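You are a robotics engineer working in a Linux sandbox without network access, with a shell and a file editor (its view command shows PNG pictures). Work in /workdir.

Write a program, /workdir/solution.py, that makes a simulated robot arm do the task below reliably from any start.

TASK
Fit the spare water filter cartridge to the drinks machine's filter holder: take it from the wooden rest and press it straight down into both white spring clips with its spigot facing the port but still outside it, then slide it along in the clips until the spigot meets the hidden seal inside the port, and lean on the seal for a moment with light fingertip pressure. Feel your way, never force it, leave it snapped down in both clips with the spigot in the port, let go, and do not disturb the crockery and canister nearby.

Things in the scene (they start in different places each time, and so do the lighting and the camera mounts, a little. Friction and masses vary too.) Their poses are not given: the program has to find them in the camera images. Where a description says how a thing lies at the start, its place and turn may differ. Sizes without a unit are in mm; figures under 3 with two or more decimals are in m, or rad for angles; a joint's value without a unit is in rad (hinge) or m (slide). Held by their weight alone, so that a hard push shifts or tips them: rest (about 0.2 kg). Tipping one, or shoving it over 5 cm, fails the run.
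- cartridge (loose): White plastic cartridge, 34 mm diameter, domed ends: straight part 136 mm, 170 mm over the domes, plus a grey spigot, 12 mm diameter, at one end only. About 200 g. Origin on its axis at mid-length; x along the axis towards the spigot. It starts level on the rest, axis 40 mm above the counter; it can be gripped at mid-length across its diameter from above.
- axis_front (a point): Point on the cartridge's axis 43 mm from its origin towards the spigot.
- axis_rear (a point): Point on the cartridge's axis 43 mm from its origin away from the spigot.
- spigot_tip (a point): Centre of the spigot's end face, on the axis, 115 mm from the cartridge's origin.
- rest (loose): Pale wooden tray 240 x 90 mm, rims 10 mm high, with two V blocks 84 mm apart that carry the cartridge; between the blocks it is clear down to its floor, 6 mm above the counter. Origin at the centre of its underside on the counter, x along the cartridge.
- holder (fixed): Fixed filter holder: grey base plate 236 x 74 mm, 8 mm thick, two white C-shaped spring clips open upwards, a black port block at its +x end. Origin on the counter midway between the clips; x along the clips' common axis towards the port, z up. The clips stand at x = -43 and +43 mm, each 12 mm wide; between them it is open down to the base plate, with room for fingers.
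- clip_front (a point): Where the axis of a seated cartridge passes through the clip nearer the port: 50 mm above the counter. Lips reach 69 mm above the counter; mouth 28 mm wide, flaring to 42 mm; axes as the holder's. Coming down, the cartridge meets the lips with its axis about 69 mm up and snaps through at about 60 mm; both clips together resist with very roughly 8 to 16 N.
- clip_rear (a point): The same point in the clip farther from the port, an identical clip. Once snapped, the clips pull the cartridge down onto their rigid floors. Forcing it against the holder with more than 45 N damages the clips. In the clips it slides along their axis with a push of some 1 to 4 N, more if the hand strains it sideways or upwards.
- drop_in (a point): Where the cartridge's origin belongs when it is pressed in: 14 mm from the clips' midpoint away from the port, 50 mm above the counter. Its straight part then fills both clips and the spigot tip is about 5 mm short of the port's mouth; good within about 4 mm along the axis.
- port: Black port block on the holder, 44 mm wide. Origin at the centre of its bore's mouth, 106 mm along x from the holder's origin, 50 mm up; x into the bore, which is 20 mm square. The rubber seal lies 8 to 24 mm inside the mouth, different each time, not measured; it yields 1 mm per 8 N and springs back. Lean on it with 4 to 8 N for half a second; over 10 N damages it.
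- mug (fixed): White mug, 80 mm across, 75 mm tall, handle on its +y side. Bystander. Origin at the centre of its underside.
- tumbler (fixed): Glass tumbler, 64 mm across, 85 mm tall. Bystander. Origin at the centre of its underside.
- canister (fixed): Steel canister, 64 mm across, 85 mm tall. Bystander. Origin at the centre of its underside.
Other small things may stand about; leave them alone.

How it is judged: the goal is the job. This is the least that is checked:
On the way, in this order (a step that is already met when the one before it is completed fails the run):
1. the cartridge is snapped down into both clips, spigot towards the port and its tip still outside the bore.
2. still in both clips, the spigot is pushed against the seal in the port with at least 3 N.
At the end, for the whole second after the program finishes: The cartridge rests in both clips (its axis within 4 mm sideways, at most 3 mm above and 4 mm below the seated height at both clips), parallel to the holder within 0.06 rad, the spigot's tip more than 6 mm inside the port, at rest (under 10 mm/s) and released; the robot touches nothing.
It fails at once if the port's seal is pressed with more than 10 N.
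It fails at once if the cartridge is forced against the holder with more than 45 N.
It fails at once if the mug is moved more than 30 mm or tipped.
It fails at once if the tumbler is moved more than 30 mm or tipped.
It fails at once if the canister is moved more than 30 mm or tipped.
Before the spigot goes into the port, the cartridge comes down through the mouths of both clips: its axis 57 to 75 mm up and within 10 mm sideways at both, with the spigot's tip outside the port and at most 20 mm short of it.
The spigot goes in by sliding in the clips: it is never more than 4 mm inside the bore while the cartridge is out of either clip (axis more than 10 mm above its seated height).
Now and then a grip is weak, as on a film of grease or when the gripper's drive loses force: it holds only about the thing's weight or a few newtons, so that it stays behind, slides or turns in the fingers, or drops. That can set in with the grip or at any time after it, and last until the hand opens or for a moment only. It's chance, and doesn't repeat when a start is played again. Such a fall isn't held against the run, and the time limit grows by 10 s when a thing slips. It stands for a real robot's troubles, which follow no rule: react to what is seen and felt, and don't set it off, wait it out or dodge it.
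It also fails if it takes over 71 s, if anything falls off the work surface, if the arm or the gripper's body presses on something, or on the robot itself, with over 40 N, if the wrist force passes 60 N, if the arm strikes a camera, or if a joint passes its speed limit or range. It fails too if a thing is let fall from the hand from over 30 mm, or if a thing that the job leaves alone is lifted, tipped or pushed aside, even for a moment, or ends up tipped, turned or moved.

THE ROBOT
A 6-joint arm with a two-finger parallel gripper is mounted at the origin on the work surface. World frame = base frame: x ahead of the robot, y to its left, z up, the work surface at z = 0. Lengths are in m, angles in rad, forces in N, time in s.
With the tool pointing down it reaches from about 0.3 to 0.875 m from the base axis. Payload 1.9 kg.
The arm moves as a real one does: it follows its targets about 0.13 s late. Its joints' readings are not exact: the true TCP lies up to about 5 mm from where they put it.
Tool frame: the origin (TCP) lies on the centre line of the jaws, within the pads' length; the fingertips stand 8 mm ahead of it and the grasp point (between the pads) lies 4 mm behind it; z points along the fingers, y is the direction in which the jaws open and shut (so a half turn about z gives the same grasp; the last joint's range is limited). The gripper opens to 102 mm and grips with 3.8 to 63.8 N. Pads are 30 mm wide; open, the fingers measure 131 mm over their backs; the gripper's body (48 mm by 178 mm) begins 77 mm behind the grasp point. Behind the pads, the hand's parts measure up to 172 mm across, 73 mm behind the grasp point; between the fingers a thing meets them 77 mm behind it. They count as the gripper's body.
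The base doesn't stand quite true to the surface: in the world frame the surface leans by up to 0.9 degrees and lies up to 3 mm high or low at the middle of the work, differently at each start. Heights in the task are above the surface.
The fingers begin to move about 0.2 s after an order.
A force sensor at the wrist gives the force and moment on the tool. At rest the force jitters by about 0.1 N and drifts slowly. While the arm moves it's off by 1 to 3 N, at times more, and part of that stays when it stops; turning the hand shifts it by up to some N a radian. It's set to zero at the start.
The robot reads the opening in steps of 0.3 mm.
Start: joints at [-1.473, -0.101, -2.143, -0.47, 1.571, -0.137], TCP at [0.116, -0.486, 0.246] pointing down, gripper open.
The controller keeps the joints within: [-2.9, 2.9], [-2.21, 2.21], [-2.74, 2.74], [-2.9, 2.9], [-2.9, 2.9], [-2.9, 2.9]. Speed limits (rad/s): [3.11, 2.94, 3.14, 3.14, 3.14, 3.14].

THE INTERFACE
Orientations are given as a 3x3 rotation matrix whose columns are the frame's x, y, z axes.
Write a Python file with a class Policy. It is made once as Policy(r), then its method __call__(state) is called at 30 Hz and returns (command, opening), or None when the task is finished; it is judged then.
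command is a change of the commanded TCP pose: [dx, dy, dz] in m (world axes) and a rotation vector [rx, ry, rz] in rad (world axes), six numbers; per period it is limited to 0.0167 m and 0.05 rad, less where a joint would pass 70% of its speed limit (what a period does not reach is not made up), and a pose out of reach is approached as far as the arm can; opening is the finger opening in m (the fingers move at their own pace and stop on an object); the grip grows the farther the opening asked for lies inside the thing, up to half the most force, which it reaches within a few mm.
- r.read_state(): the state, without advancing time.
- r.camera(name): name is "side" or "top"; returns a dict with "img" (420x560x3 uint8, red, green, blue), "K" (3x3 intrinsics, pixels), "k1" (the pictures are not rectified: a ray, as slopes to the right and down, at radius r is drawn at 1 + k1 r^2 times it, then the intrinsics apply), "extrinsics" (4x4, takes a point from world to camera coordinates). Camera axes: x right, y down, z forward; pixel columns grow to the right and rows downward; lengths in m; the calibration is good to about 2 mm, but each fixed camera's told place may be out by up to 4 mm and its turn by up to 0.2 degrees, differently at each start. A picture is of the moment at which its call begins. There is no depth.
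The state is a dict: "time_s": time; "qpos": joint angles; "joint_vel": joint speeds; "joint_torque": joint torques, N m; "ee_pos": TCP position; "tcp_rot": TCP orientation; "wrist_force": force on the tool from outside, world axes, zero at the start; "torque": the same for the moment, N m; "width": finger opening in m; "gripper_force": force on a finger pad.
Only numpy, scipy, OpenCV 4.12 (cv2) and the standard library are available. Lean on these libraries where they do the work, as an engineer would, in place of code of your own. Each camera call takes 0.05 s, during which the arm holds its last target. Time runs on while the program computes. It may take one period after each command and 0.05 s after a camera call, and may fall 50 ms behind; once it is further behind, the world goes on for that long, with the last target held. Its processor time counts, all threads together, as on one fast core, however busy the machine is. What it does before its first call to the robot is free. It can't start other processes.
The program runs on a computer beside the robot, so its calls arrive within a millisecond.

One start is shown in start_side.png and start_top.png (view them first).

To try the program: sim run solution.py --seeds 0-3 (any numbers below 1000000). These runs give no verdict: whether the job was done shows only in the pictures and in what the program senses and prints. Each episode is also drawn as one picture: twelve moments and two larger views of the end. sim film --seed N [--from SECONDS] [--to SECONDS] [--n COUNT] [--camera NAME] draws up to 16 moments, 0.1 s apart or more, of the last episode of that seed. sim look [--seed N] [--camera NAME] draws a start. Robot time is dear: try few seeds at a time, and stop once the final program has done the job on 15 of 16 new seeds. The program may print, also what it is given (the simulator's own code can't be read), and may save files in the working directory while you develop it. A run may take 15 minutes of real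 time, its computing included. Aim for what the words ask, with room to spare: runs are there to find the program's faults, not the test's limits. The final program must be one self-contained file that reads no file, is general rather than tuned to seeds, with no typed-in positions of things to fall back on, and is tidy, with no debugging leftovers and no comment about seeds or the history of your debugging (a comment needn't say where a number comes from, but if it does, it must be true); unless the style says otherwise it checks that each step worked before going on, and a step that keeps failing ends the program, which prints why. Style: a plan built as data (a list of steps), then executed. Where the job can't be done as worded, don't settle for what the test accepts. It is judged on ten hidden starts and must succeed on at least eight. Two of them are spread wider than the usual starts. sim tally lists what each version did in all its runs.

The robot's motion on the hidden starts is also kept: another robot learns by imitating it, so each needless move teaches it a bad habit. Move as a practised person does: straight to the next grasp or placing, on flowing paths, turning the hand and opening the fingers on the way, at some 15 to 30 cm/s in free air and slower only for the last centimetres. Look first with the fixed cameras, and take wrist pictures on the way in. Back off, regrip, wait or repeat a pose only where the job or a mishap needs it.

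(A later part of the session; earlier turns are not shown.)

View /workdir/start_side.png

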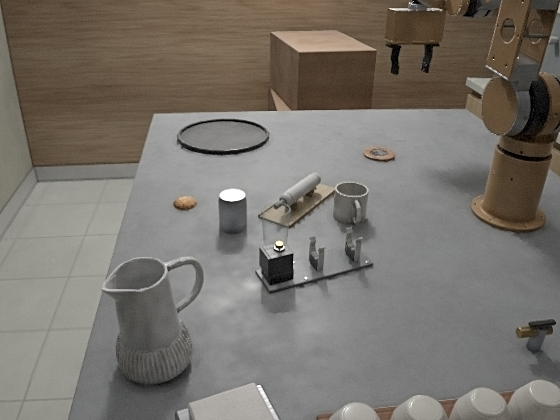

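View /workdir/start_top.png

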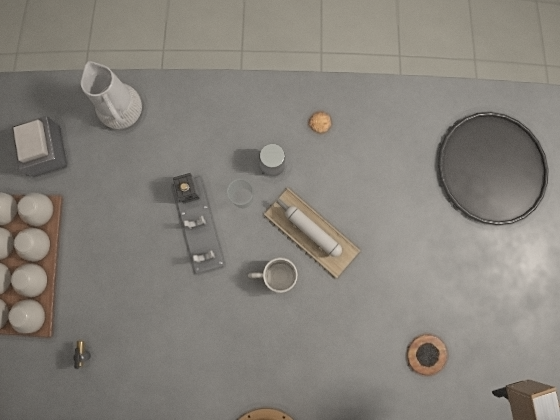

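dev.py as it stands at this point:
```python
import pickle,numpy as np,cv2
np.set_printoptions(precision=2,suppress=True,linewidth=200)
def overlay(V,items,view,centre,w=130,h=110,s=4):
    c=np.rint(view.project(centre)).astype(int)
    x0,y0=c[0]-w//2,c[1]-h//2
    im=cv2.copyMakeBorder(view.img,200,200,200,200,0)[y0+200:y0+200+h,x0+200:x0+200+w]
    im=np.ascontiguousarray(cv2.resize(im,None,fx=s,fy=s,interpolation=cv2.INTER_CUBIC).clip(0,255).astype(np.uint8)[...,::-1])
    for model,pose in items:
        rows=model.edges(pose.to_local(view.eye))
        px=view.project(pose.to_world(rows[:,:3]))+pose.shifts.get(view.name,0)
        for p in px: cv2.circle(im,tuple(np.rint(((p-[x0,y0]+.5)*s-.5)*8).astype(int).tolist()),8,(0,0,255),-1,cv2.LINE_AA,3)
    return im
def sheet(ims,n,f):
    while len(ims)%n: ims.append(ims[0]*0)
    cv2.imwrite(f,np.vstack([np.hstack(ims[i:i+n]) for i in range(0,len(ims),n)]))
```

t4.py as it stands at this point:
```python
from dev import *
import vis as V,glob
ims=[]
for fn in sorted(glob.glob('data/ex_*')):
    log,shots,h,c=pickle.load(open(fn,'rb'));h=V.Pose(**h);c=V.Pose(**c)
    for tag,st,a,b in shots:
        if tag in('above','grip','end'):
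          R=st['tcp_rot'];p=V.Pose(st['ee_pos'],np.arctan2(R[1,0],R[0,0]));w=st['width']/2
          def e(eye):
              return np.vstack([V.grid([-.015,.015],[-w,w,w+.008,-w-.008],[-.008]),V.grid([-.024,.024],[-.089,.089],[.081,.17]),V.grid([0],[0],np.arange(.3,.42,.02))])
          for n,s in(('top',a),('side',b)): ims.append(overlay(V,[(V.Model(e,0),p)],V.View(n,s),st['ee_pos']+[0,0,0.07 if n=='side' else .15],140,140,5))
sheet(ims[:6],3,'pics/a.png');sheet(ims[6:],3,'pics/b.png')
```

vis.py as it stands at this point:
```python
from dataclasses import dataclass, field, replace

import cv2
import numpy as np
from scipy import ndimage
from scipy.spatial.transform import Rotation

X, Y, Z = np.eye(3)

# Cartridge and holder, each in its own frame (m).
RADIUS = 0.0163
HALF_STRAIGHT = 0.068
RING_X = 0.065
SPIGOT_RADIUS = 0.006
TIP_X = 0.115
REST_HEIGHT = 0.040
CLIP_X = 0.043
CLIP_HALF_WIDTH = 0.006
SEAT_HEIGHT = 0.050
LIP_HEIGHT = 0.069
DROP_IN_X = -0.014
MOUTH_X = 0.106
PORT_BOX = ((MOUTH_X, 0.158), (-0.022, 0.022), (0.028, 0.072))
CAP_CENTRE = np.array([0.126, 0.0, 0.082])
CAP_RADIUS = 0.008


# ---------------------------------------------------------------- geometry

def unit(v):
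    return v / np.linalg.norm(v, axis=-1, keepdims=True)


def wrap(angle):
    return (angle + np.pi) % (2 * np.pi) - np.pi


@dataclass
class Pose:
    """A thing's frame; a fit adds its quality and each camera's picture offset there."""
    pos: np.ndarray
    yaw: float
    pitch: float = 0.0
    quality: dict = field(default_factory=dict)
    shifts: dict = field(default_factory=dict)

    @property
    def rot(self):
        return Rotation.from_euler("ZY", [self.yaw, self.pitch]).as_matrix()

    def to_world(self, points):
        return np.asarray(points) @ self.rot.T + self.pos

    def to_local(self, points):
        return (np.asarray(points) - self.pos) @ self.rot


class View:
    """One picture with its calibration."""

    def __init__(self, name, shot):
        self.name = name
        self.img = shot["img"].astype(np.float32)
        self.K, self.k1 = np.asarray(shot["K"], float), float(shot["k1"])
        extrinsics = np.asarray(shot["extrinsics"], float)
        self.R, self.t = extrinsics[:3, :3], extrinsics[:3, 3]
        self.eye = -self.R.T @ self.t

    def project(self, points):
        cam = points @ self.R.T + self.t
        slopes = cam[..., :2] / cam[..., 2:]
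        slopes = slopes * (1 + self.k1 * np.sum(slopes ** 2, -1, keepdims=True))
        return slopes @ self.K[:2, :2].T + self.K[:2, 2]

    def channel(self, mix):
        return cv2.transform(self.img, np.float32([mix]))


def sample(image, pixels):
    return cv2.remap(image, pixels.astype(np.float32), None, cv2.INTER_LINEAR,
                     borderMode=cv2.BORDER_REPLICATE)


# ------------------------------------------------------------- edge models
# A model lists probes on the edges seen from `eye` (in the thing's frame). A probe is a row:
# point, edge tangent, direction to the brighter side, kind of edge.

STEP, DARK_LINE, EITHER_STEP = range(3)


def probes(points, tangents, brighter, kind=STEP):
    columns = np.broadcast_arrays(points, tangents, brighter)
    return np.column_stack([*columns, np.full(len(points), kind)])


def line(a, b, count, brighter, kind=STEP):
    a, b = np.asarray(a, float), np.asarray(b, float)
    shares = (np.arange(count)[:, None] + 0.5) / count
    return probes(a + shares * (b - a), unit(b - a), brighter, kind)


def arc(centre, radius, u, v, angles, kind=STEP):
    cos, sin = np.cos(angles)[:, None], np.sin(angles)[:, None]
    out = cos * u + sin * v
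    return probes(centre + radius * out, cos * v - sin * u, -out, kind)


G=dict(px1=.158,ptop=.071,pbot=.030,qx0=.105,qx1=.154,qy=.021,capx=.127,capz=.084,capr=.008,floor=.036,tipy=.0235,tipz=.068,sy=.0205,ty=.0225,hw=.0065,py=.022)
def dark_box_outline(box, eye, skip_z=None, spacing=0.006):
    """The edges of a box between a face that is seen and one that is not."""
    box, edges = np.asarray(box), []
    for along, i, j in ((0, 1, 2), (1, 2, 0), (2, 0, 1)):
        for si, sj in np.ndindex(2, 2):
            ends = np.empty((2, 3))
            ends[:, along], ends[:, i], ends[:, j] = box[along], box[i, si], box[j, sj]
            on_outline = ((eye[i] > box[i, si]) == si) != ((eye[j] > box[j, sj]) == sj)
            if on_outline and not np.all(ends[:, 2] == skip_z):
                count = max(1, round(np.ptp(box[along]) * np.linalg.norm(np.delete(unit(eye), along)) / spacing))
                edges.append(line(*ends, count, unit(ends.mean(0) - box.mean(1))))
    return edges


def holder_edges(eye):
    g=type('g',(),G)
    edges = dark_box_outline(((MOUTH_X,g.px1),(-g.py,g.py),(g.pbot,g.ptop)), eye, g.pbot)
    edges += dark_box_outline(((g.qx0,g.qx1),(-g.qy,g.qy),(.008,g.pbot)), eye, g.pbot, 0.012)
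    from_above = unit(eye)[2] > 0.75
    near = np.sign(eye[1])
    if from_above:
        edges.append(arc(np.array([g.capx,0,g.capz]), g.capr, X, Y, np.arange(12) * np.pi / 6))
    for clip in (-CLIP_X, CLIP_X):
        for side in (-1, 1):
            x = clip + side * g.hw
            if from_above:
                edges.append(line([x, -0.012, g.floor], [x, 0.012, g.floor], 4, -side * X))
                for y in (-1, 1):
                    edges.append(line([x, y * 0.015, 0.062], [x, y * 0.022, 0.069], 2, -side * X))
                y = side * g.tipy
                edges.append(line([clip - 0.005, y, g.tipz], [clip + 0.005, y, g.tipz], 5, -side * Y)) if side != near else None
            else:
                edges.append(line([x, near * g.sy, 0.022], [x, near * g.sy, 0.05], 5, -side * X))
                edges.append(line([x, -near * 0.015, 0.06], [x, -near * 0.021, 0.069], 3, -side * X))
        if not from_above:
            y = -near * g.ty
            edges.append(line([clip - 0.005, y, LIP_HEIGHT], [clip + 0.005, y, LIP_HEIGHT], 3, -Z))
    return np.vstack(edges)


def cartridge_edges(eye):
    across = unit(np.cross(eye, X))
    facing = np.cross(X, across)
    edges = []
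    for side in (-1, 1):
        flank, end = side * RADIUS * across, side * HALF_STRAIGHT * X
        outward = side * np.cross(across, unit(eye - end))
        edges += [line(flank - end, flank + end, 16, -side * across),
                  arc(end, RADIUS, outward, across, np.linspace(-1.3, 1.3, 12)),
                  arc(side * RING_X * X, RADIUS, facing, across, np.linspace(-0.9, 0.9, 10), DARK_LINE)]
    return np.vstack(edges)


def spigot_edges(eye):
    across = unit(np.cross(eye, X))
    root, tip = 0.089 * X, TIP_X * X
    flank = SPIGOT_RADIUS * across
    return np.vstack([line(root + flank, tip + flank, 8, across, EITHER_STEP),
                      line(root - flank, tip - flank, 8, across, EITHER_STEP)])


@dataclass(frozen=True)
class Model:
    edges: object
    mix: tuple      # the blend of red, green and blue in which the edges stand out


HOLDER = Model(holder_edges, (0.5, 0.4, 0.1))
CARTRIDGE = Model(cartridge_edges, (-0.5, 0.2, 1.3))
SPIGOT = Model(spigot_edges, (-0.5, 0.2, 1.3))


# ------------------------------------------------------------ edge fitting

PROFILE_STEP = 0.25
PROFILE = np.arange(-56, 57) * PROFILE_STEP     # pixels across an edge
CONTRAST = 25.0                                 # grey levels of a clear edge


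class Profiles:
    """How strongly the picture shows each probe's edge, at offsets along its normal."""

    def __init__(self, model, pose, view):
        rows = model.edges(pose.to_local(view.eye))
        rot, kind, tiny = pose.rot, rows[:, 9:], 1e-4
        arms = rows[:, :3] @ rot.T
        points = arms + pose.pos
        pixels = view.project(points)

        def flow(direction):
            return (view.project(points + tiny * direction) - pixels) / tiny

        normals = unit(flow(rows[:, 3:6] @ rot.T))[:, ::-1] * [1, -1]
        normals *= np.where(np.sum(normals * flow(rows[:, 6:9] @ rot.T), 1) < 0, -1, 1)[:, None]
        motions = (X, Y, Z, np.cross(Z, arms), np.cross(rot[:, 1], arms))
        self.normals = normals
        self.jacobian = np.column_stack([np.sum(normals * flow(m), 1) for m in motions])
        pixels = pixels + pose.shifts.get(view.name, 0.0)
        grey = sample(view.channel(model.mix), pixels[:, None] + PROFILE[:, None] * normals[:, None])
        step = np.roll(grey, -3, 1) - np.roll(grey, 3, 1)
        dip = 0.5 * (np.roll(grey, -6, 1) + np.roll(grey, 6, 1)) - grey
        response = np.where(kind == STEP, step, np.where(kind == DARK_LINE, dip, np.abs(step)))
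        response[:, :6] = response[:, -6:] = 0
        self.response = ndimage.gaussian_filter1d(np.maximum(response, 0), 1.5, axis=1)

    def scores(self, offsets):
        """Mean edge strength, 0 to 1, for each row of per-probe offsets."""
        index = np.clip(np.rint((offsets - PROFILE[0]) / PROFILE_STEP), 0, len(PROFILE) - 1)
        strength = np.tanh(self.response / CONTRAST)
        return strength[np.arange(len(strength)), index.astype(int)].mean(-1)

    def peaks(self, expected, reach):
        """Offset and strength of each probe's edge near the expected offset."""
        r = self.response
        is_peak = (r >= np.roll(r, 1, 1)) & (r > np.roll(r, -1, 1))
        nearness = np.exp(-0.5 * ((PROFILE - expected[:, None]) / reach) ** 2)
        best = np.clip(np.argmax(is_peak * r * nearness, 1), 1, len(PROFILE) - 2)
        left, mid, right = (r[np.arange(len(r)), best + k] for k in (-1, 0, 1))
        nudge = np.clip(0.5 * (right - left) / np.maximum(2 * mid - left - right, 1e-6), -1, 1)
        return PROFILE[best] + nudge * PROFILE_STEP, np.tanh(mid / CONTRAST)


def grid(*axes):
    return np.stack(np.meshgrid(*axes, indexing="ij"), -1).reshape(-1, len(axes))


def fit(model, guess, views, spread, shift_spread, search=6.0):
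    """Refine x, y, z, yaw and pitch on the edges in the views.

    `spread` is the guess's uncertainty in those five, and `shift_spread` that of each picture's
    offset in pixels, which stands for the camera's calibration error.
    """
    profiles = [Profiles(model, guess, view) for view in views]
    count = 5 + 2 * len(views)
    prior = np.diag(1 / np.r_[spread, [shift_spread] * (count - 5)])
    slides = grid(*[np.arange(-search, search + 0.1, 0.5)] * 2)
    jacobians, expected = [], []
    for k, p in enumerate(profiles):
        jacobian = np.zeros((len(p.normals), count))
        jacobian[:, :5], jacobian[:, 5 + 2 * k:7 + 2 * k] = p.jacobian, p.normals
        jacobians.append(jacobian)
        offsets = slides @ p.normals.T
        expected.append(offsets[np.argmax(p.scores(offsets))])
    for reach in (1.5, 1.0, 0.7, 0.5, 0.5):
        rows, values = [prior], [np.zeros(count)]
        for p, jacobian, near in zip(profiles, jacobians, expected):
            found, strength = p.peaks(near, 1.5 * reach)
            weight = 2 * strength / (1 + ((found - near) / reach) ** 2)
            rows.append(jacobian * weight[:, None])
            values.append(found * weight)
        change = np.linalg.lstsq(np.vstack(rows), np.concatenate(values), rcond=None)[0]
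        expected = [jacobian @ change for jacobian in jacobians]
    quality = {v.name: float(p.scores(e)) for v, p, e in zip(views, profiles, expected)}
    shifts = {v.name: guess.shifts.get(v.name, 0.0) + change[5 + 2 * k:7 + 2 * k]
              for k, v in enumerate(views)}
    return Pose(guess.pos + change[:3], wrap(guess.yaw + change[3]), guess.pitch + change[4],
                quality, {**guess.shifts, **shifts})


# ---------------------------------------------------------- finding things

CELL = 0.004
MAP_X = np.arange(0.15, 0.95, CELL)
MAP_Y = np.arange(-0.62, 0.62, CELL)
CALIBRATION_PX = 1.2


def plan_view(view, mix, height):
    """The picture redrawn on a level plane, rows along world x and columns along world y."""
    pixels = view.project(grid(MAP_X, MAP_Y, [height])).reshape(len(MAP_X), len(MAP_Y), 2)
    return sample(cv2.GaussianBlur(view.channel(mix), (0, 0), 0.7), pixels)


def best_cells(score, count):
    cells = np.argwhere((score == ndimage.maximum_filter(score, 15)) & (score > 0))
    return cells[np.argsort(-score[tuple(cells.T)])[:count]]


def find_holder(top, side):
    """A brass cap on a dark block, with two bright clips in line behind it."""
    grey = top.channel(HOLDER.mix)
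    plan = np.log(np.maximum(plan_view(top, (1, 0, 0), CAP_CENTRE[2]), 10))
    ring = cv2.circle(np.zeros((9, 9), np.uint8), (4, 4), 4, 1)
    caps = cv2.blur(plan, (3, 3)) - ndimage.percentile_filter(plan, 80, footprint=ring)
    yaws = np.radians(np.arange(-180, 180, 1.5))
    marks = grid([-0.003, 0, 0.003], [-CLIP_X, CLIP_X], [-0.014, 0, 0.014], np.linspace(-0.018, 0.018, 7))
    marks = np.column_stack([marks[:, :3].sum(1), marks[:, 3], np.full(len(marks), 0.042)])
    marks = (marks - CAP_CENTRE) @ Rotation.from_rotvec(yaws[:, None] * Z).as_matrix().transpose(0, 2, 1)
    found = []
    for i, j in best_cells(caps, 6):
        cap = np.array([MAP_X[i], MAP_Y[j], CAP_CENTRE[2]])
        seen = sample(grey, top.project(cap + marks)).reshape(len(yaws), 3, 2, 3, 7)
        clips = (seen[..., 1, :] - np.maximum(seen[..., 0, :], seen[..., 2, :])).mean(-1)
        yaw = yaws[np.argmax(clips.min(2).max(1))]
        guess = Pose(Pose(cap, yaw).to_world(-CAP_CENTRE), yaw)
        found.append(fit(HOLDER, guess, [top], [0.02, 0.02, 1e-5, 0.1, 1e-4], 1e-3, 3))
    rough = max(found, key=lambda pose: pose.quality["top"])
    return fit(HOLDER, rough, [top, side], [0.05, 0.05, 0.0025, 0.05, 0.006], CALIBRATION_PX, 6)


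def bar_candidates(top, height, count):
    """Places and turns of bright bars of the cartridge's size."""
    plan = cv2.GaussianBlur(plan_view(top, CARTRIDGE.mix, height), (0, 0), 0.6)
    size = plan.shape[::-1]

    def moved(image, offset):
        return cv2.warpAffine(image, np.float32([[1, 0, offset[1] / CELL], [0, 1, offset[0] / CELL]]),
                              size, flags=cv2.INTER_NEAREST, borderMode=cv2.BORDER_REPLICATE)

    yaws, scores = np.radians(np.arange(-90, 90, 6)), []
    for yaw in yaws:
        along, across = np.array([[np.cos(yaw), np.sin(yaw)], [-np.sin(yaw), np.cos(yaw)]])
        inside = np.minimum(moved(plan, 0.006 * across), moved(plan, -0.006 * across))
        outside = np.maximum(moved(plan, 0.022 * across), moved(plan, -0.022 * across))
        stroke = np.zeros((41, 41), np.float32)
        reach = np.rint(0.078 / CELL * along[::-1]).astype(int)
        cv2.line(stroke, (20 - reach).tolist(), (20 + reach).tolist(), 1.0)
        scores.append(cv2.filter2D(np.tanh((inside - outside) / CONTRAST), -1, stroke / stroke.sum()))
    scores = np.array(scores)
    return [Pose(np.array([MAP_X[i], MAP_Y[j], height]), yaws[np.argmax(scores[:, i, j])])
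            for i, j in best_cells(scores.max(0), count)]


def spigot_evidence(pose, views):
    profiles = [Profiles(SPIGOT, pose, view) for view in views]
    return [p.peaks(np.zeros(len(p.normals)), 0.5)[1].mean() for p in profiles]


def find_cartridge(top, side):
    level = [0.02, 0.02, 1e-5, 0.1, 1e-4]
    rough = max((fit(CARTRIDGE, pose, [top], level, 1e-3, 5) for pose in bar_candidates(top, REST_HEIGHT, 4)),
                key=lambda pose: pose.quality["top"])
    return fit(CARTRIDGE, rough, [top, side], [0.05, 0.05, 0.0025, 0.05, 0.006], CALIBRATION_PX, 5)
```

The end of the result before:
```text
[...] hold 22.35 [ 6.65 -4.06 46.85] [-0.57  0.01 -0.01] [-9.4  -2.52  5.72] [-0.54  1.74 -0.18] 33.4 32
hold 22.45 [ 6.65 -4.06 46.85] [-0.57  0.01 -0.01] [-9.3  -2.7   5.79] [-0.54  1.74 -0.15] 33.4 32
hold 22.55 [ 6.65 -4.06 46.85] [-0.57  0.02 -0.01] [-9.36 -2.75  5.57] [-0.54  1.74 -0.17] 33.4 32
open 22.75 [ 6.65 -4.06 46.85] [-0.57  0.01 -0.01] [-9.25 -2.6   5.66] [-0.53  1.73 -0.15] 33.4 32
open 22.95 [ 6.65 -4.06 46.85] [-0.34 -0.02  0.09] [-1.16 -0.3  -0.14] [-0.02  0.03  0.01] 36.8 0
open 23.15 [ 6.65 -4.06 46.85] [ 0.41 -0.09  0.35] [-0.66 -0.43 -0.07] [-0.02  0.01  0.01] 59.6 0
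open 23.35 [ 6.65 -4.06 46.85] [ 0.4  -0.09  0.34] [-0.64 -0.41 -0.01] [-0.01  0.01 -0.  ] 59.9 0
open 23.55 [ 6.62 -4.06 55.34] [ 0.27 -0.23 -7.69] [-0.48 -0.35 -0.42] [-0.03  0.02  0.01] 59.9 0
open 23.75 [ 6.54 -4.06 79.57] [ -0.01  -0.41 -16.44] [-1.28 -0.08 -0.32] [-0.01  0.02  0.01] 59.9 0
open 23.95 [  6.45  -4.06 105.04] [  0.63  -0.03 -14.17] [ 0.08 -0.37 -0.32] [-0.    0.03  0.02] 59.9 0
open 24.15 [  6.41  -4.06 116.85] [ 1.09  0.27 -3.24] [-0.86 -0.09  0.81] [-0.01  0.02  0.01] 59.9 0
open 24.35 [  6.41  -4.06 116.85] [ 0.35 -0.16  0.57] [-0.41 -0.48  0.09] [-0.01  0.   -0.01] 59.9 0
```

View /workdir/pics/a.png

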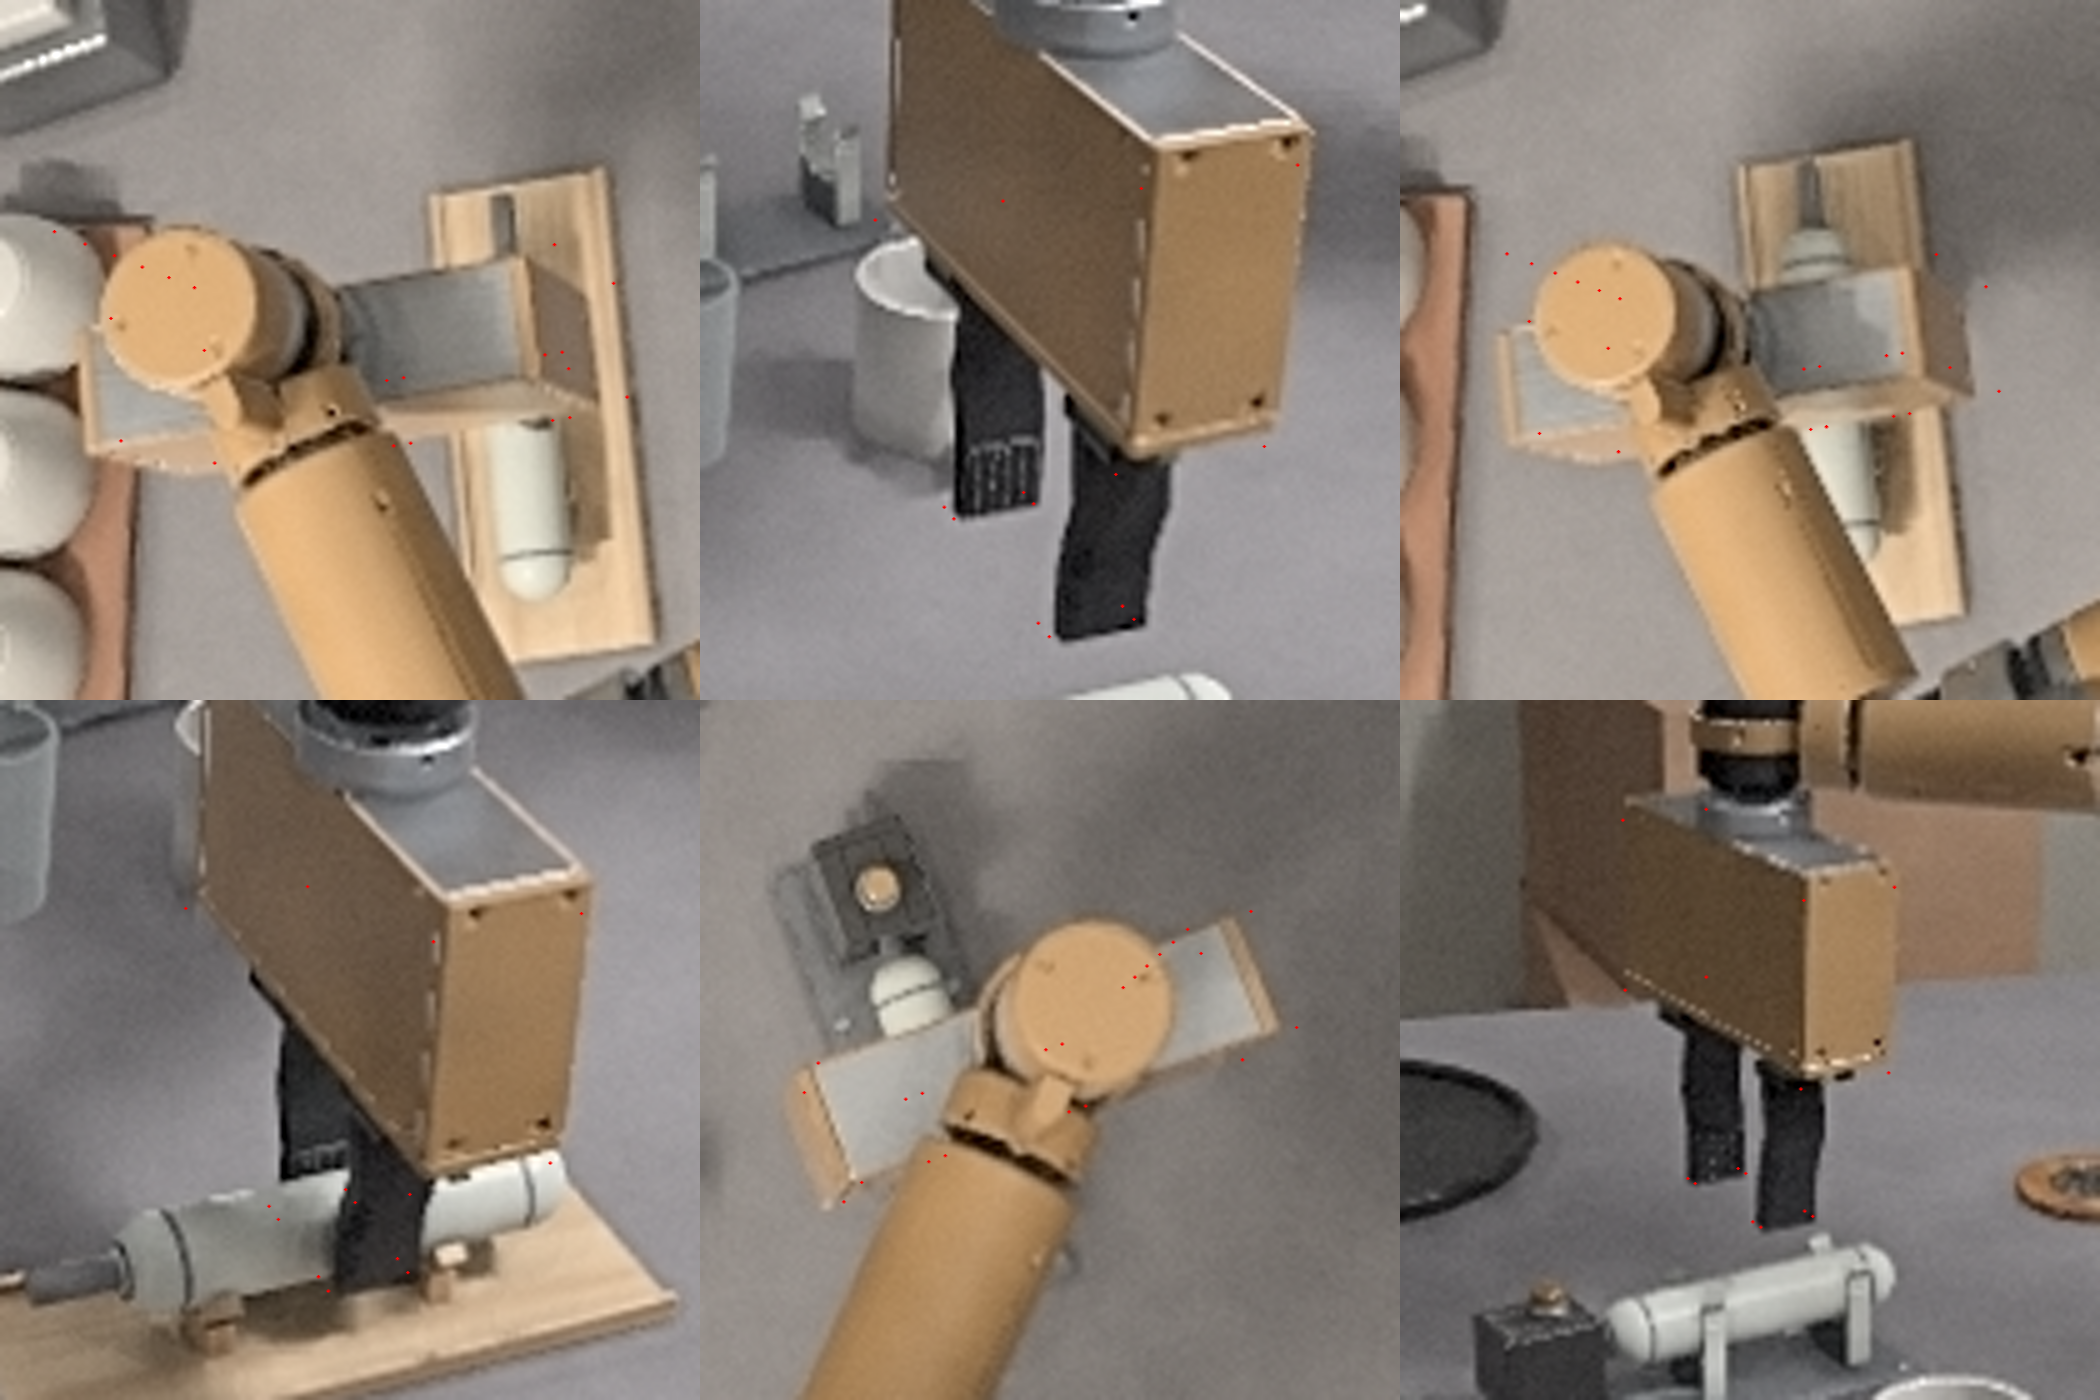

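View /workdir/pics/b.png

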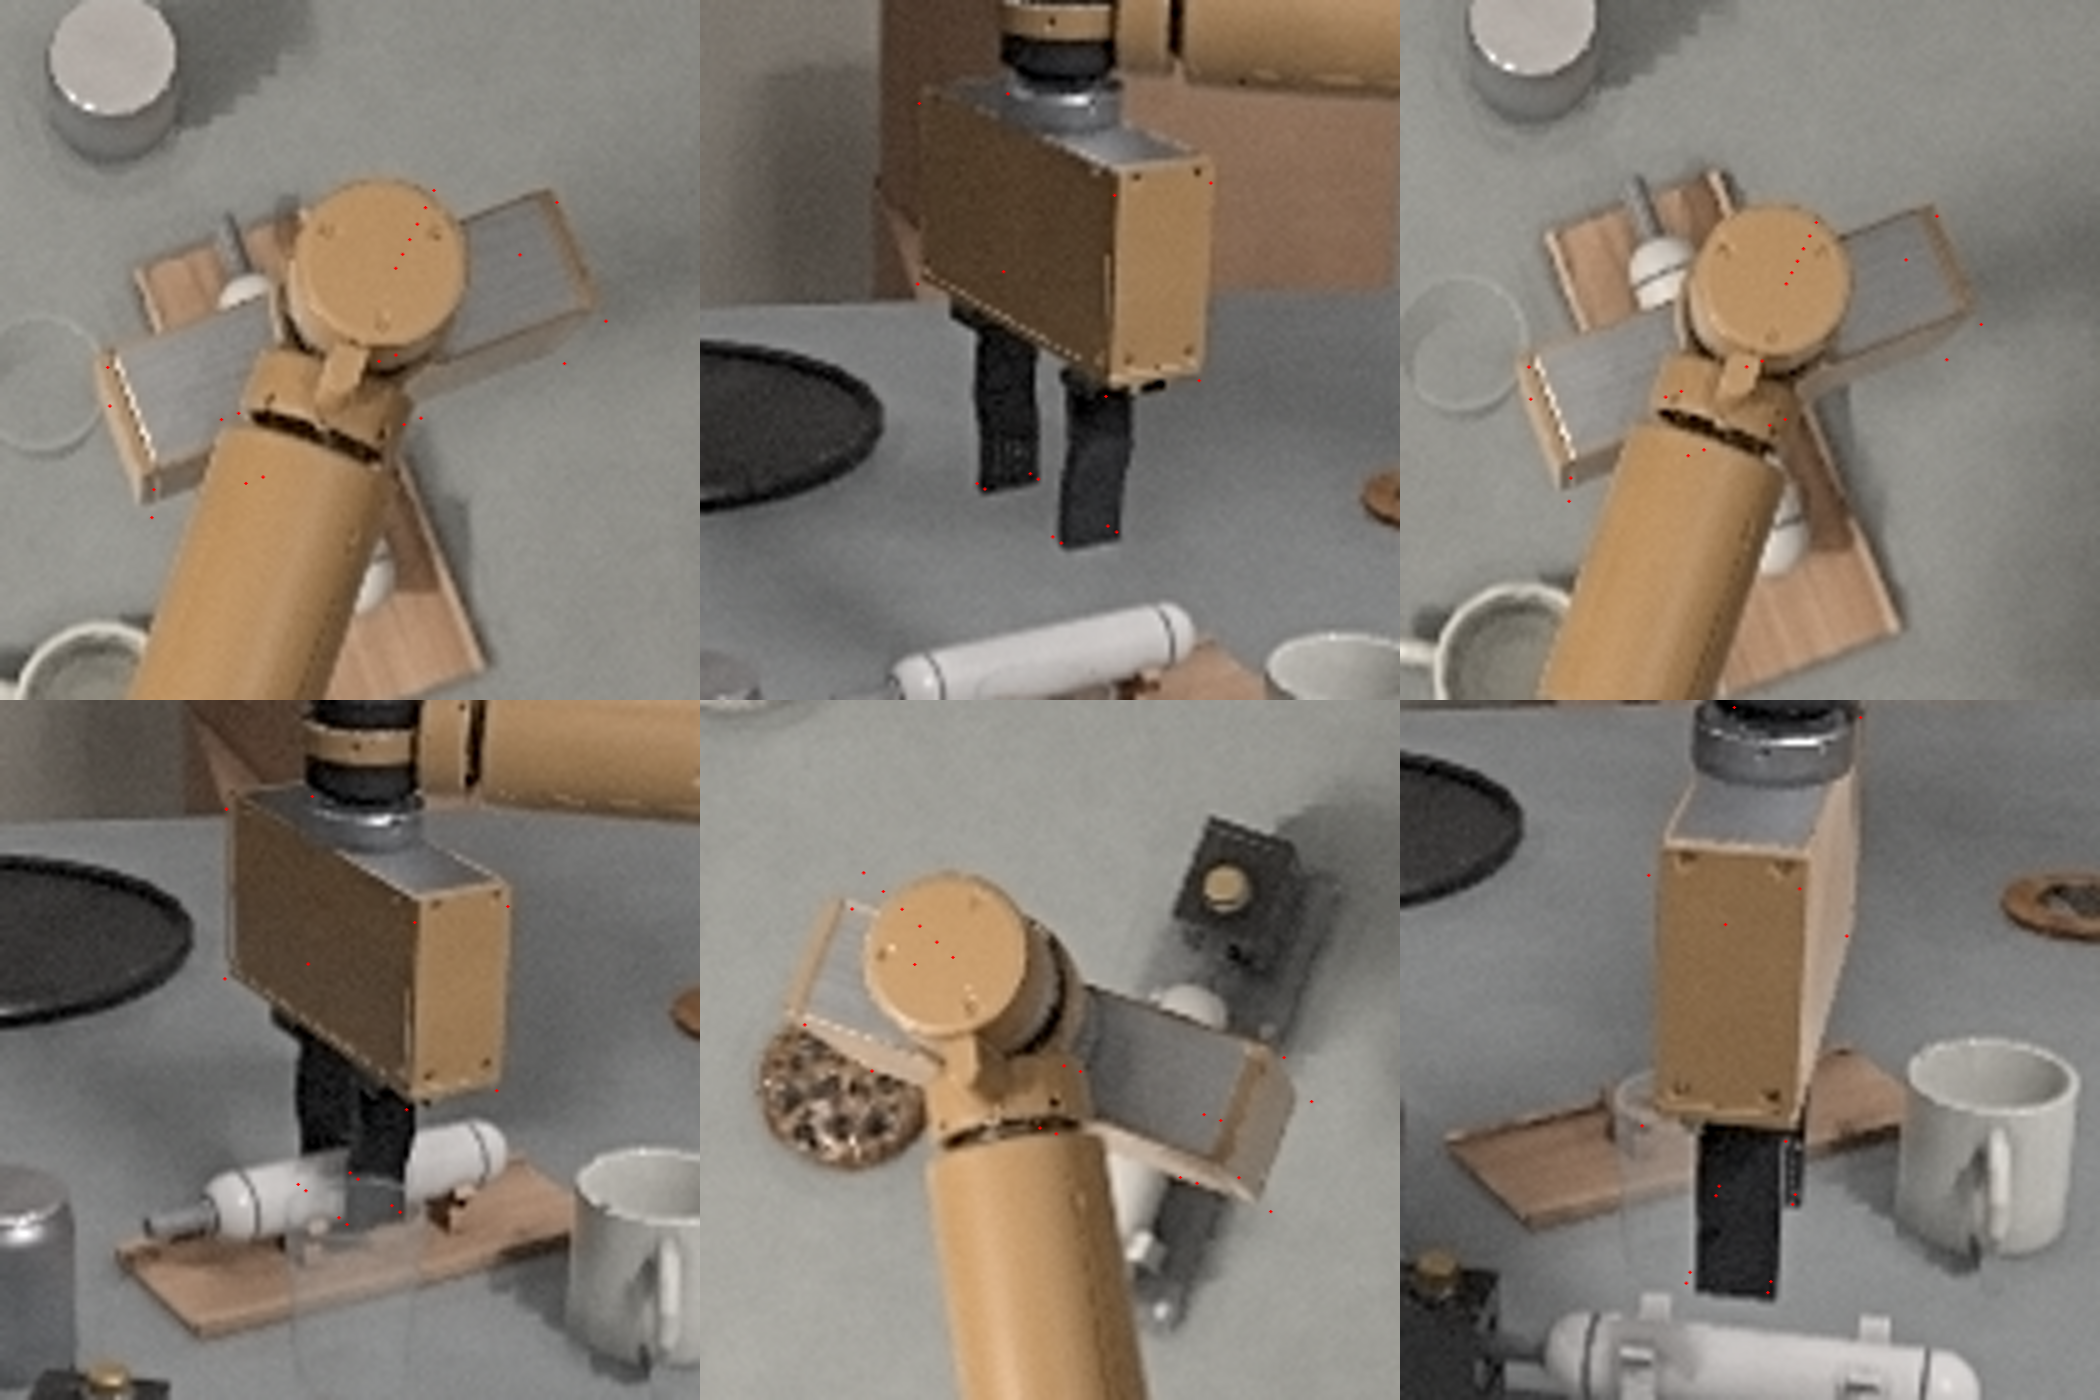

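```bash
cd /workdir; sed -i 's/view.channel(model.mix)/view.channel(model.mix[view.name] if isinstance(model.mix,dict) else model.mix)/' vis.py; cat > t5.py <<'E'
from dev import *
import vis as V,glob
from vis import X,Y,Z
cv2.setNumThreads(1)
G=dict(t=.010,fx=.015,bx=.025,by=.086,z0=.087,z1=.179,yi=.078)
def model(w):
    def e(eye):
        g=type('g',(),G)
        body=np.vstack(V.dark_box_outline(((-g.bx,g.bx),(-g.by,g.by),(g.z0,g.z1)),eye,None,.012))
        if V.unit(eye)[2]>.75:
            body[:,6:9]*=-1
            return np.vstack([body]+[V.line([-.02,s*g.yi,g.z1],[.02,s*g.yi,g.z1],10,s*Y) for s in(-1,1)])
        body[:,9]=V.EITHER_STEP
        return np.vstack([body]+[r for y in((w/2,w/2+g.t),(-w/2-g.t,-w/2)) for r in V.dark_box_outline(((-g.fx,g.fx),y,(-.008,.018)),eye,.018,.004)])
    return V.Model(e,dict(top=(1,0,-1),side=(.8,.2,0)))
S=[]
for fn in sorted(glob.glob('data/ex_*')):
    log,shots,h,c=pickle.load(open(fn,'rb'));h=V.Pose(**h);c=V.Pose(**c)
    for tag,st,a,b in shots[1:]:
        o=c if tag in('above','above2','grip','lift') else h
        R=st['tcp_rot'];S.append((tag,model(st['width']),V.Pose(st['ee_pos'],np.arctan2(R[1,0],R[0,0]),shifts=o.shifts),[V.View('top',a),V.View('side',b)],o))
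def ev():
    t=0
    for tag,m,p,vs,o in S:
        p=V.fit(m,p,vs,[.006]*3+[.005,.005],1,5)
        V.CONTRAST=60
        for v in vs:
            P=V.Profiles(m,p,v);t+=P.scores(np.zeros(len(P.normals)))
        V.CONTRAST=25
    return t/len(S)/2
ds=np.array([-3,-2,-1,-.5,0,.5,1,2,3])*1e-3
for it in range(3):
  for k in G:
    b=G[k];r=[]
    for d in ds: G[k]=b+d;r.append(ev())
    G[k]=b+ds[np.argmax(r)]
    if it==2:print(k,round(G[k]*1e3,1),np.array(r)*100)
ims=[]
for tag,m,p,vs,o in S:
    q=V.fit(m,p,vs,[.006]*3+[.005,.005],.2,6)
    g=V.Pose(q.pos+.004*Z,q.yaw,shifts=o.shifts)
    c=V.fit(V.CARTRIDGE,g,vs[1:],[.01,1e-5,.01,1e-4,.1],1e-3,5)
    print(tag,(q.pos-p.pos)@o.rot*1e3,o.to_local(q.pos)*1e3,np.degrees(q.yaw-p.yaw).round(2),np.array([*q.quality.values()]),'cart',o.to_local(c.pos)*1e3,np.degrees(c.pitch).round(2),c.quality)
    if tag in('above2','hover','seat'):ims+=[overlay(V,[(m,q)],v,q.pos+.08*Z,130,130,4) for v in vs]
sheet(ims,4,'pics/a.png')
E
python3 t5.py
```

View /workdir/pics/a.png

```text
t 11.0 [27.78 28.68 29.25 29.39 29.48 29.48 29.45 29.25 28.67]
fx 14.0 [25.19 27.28 29.01 29.39 29.48 29.3  28.59 26.51 25.23]
bx 23.5 [26.91 28.27 29.18 29.3  29.48 29.38 29.22 28.32 27.07]
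by 90.0 [28.58 28.92 29.26 29.37 29.48 29.52 29.52 29.28 28.91]
z0 87.0 [28.34 28.88 29.27 29.44 29.52 29.53 29.49 29.21 28.85]
z1 180.0 [29.33 29.45 29.55 29.55 29.53 29.41 29.35 29.28 28.99]
yi 82.5 [27.97 28.57 29.13 29.36 29.55 29.63 29.58 28.98 28.1 ]
above [-2.66  5.74  0.65] [-3.12  5.18 91.91] -0.22 [0.28 0.83] cart [  3.97   4.16 106.13] -0.27 {'side': 0.1306944191455841}
above2 [-2.37  6.27  1.44] [-2.48  5.79 46.85] -0.11 [0.3  0.79] cart [-7.2   6.46 44.71] 0.87 {'side': 0.15814895927906036}
grip [-2.87  5.65  1.19] [-2.85  5.28 -2.12] -0.24 [0.32 0.62] cart [-1.34  5.07 -2.76] -0.37 {'side': 0.5151829719543457}
lift [-2.53  6.02  0.45] [ -3.01   5.4  100.41] -0.14 [0.27 0.65] cart [ -1.38   5.17 102.57] 0.75 {'side': 0.5008156895637512}
hover [1.1  8.04 0.51] [-12.69   7.64  86.48] -0.16 [0.34 0.62] cart [-10.96   7.07  89.31] 0.33 {'side': 0.6500322222709656}
seat [0.99 7.68 0.34] [-13.28  -0.85  46.28] -0.01 [0.32 0.55] cart [-11.41  -1.47  51.76] 0.34 {'side': 0.6819177865982056}
in [1.01 7.96 0.39] [ 9.71 -1.48 46.05] -0.01 [0.3  0.63] cart [10.85 -1.86 51.24] 0.31 {'side': 0.624678373336792}
end [1.66 8.46 1.02] [ 11.06  -0.89 117.34] -0.01 [0.36 0.75] cart [  8.77  -0.12 105.72] -0.05 {'side': 0.08993982523679733}
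above [ 2.58  2.99 -1.1 ] [ 2.2   2.56 89.34] 0.06 [0.27 0.8 ] cart [-0.42  3.52 80.07] 1.99 {'side': 0.1000092402100563}
above2 [ 2.67  2.87 -1.08] [ 2.64  2.59 44.11] 0.17 [0.28 0.86] cart [-3.33  4.77 36.8 ] 1.1 {'side': 0.1275343894958496}
grip [ 2.42  2.85 -1.57] [ 2.71  2.65 -5.03] 0.04 [0.27 0.63] cart [-0.05  3.66  0.12] 0.01 {'side': 0.7224138379096985}
lift [ 2.62  2.79 -0.56] [ 2.2   3.06 98.83] -0.06 [0.28 0.6 ] cart [ -0.79   4.16 102.6 ] 0.14 {'side': 0.6717635989189148}
hover [-2.21  4.01  0.67] [-15.87   3.72  86.06] 0.07 [0.27 0.6 ] cart [-18.86   2.66  89.68] 0.75 {'side': 0.5736256241798401}
seat [-1.92  4.02  0.85] [-15.74  -0.48  47.73] 0.11 [0.27 0.51] cart [-18.87  -1.59  50.76] 0.78 {'side': 0.574044406414032}
in [-2.    4.17 -0.01] [ 4.08  0.13 46.84] 0.09 [0.28 0.47] cart [ 0.91 -0.99 50.47] 1.02 {'side': 0.7140213847160339}
end [-2.05  3.65  0.04] [  4.71  -0.57 117.46] 0.09 [0.27 0.62] cart [  5.5   -0.27 133.29] -1.36 {'side': 0.16776937246322632}
```

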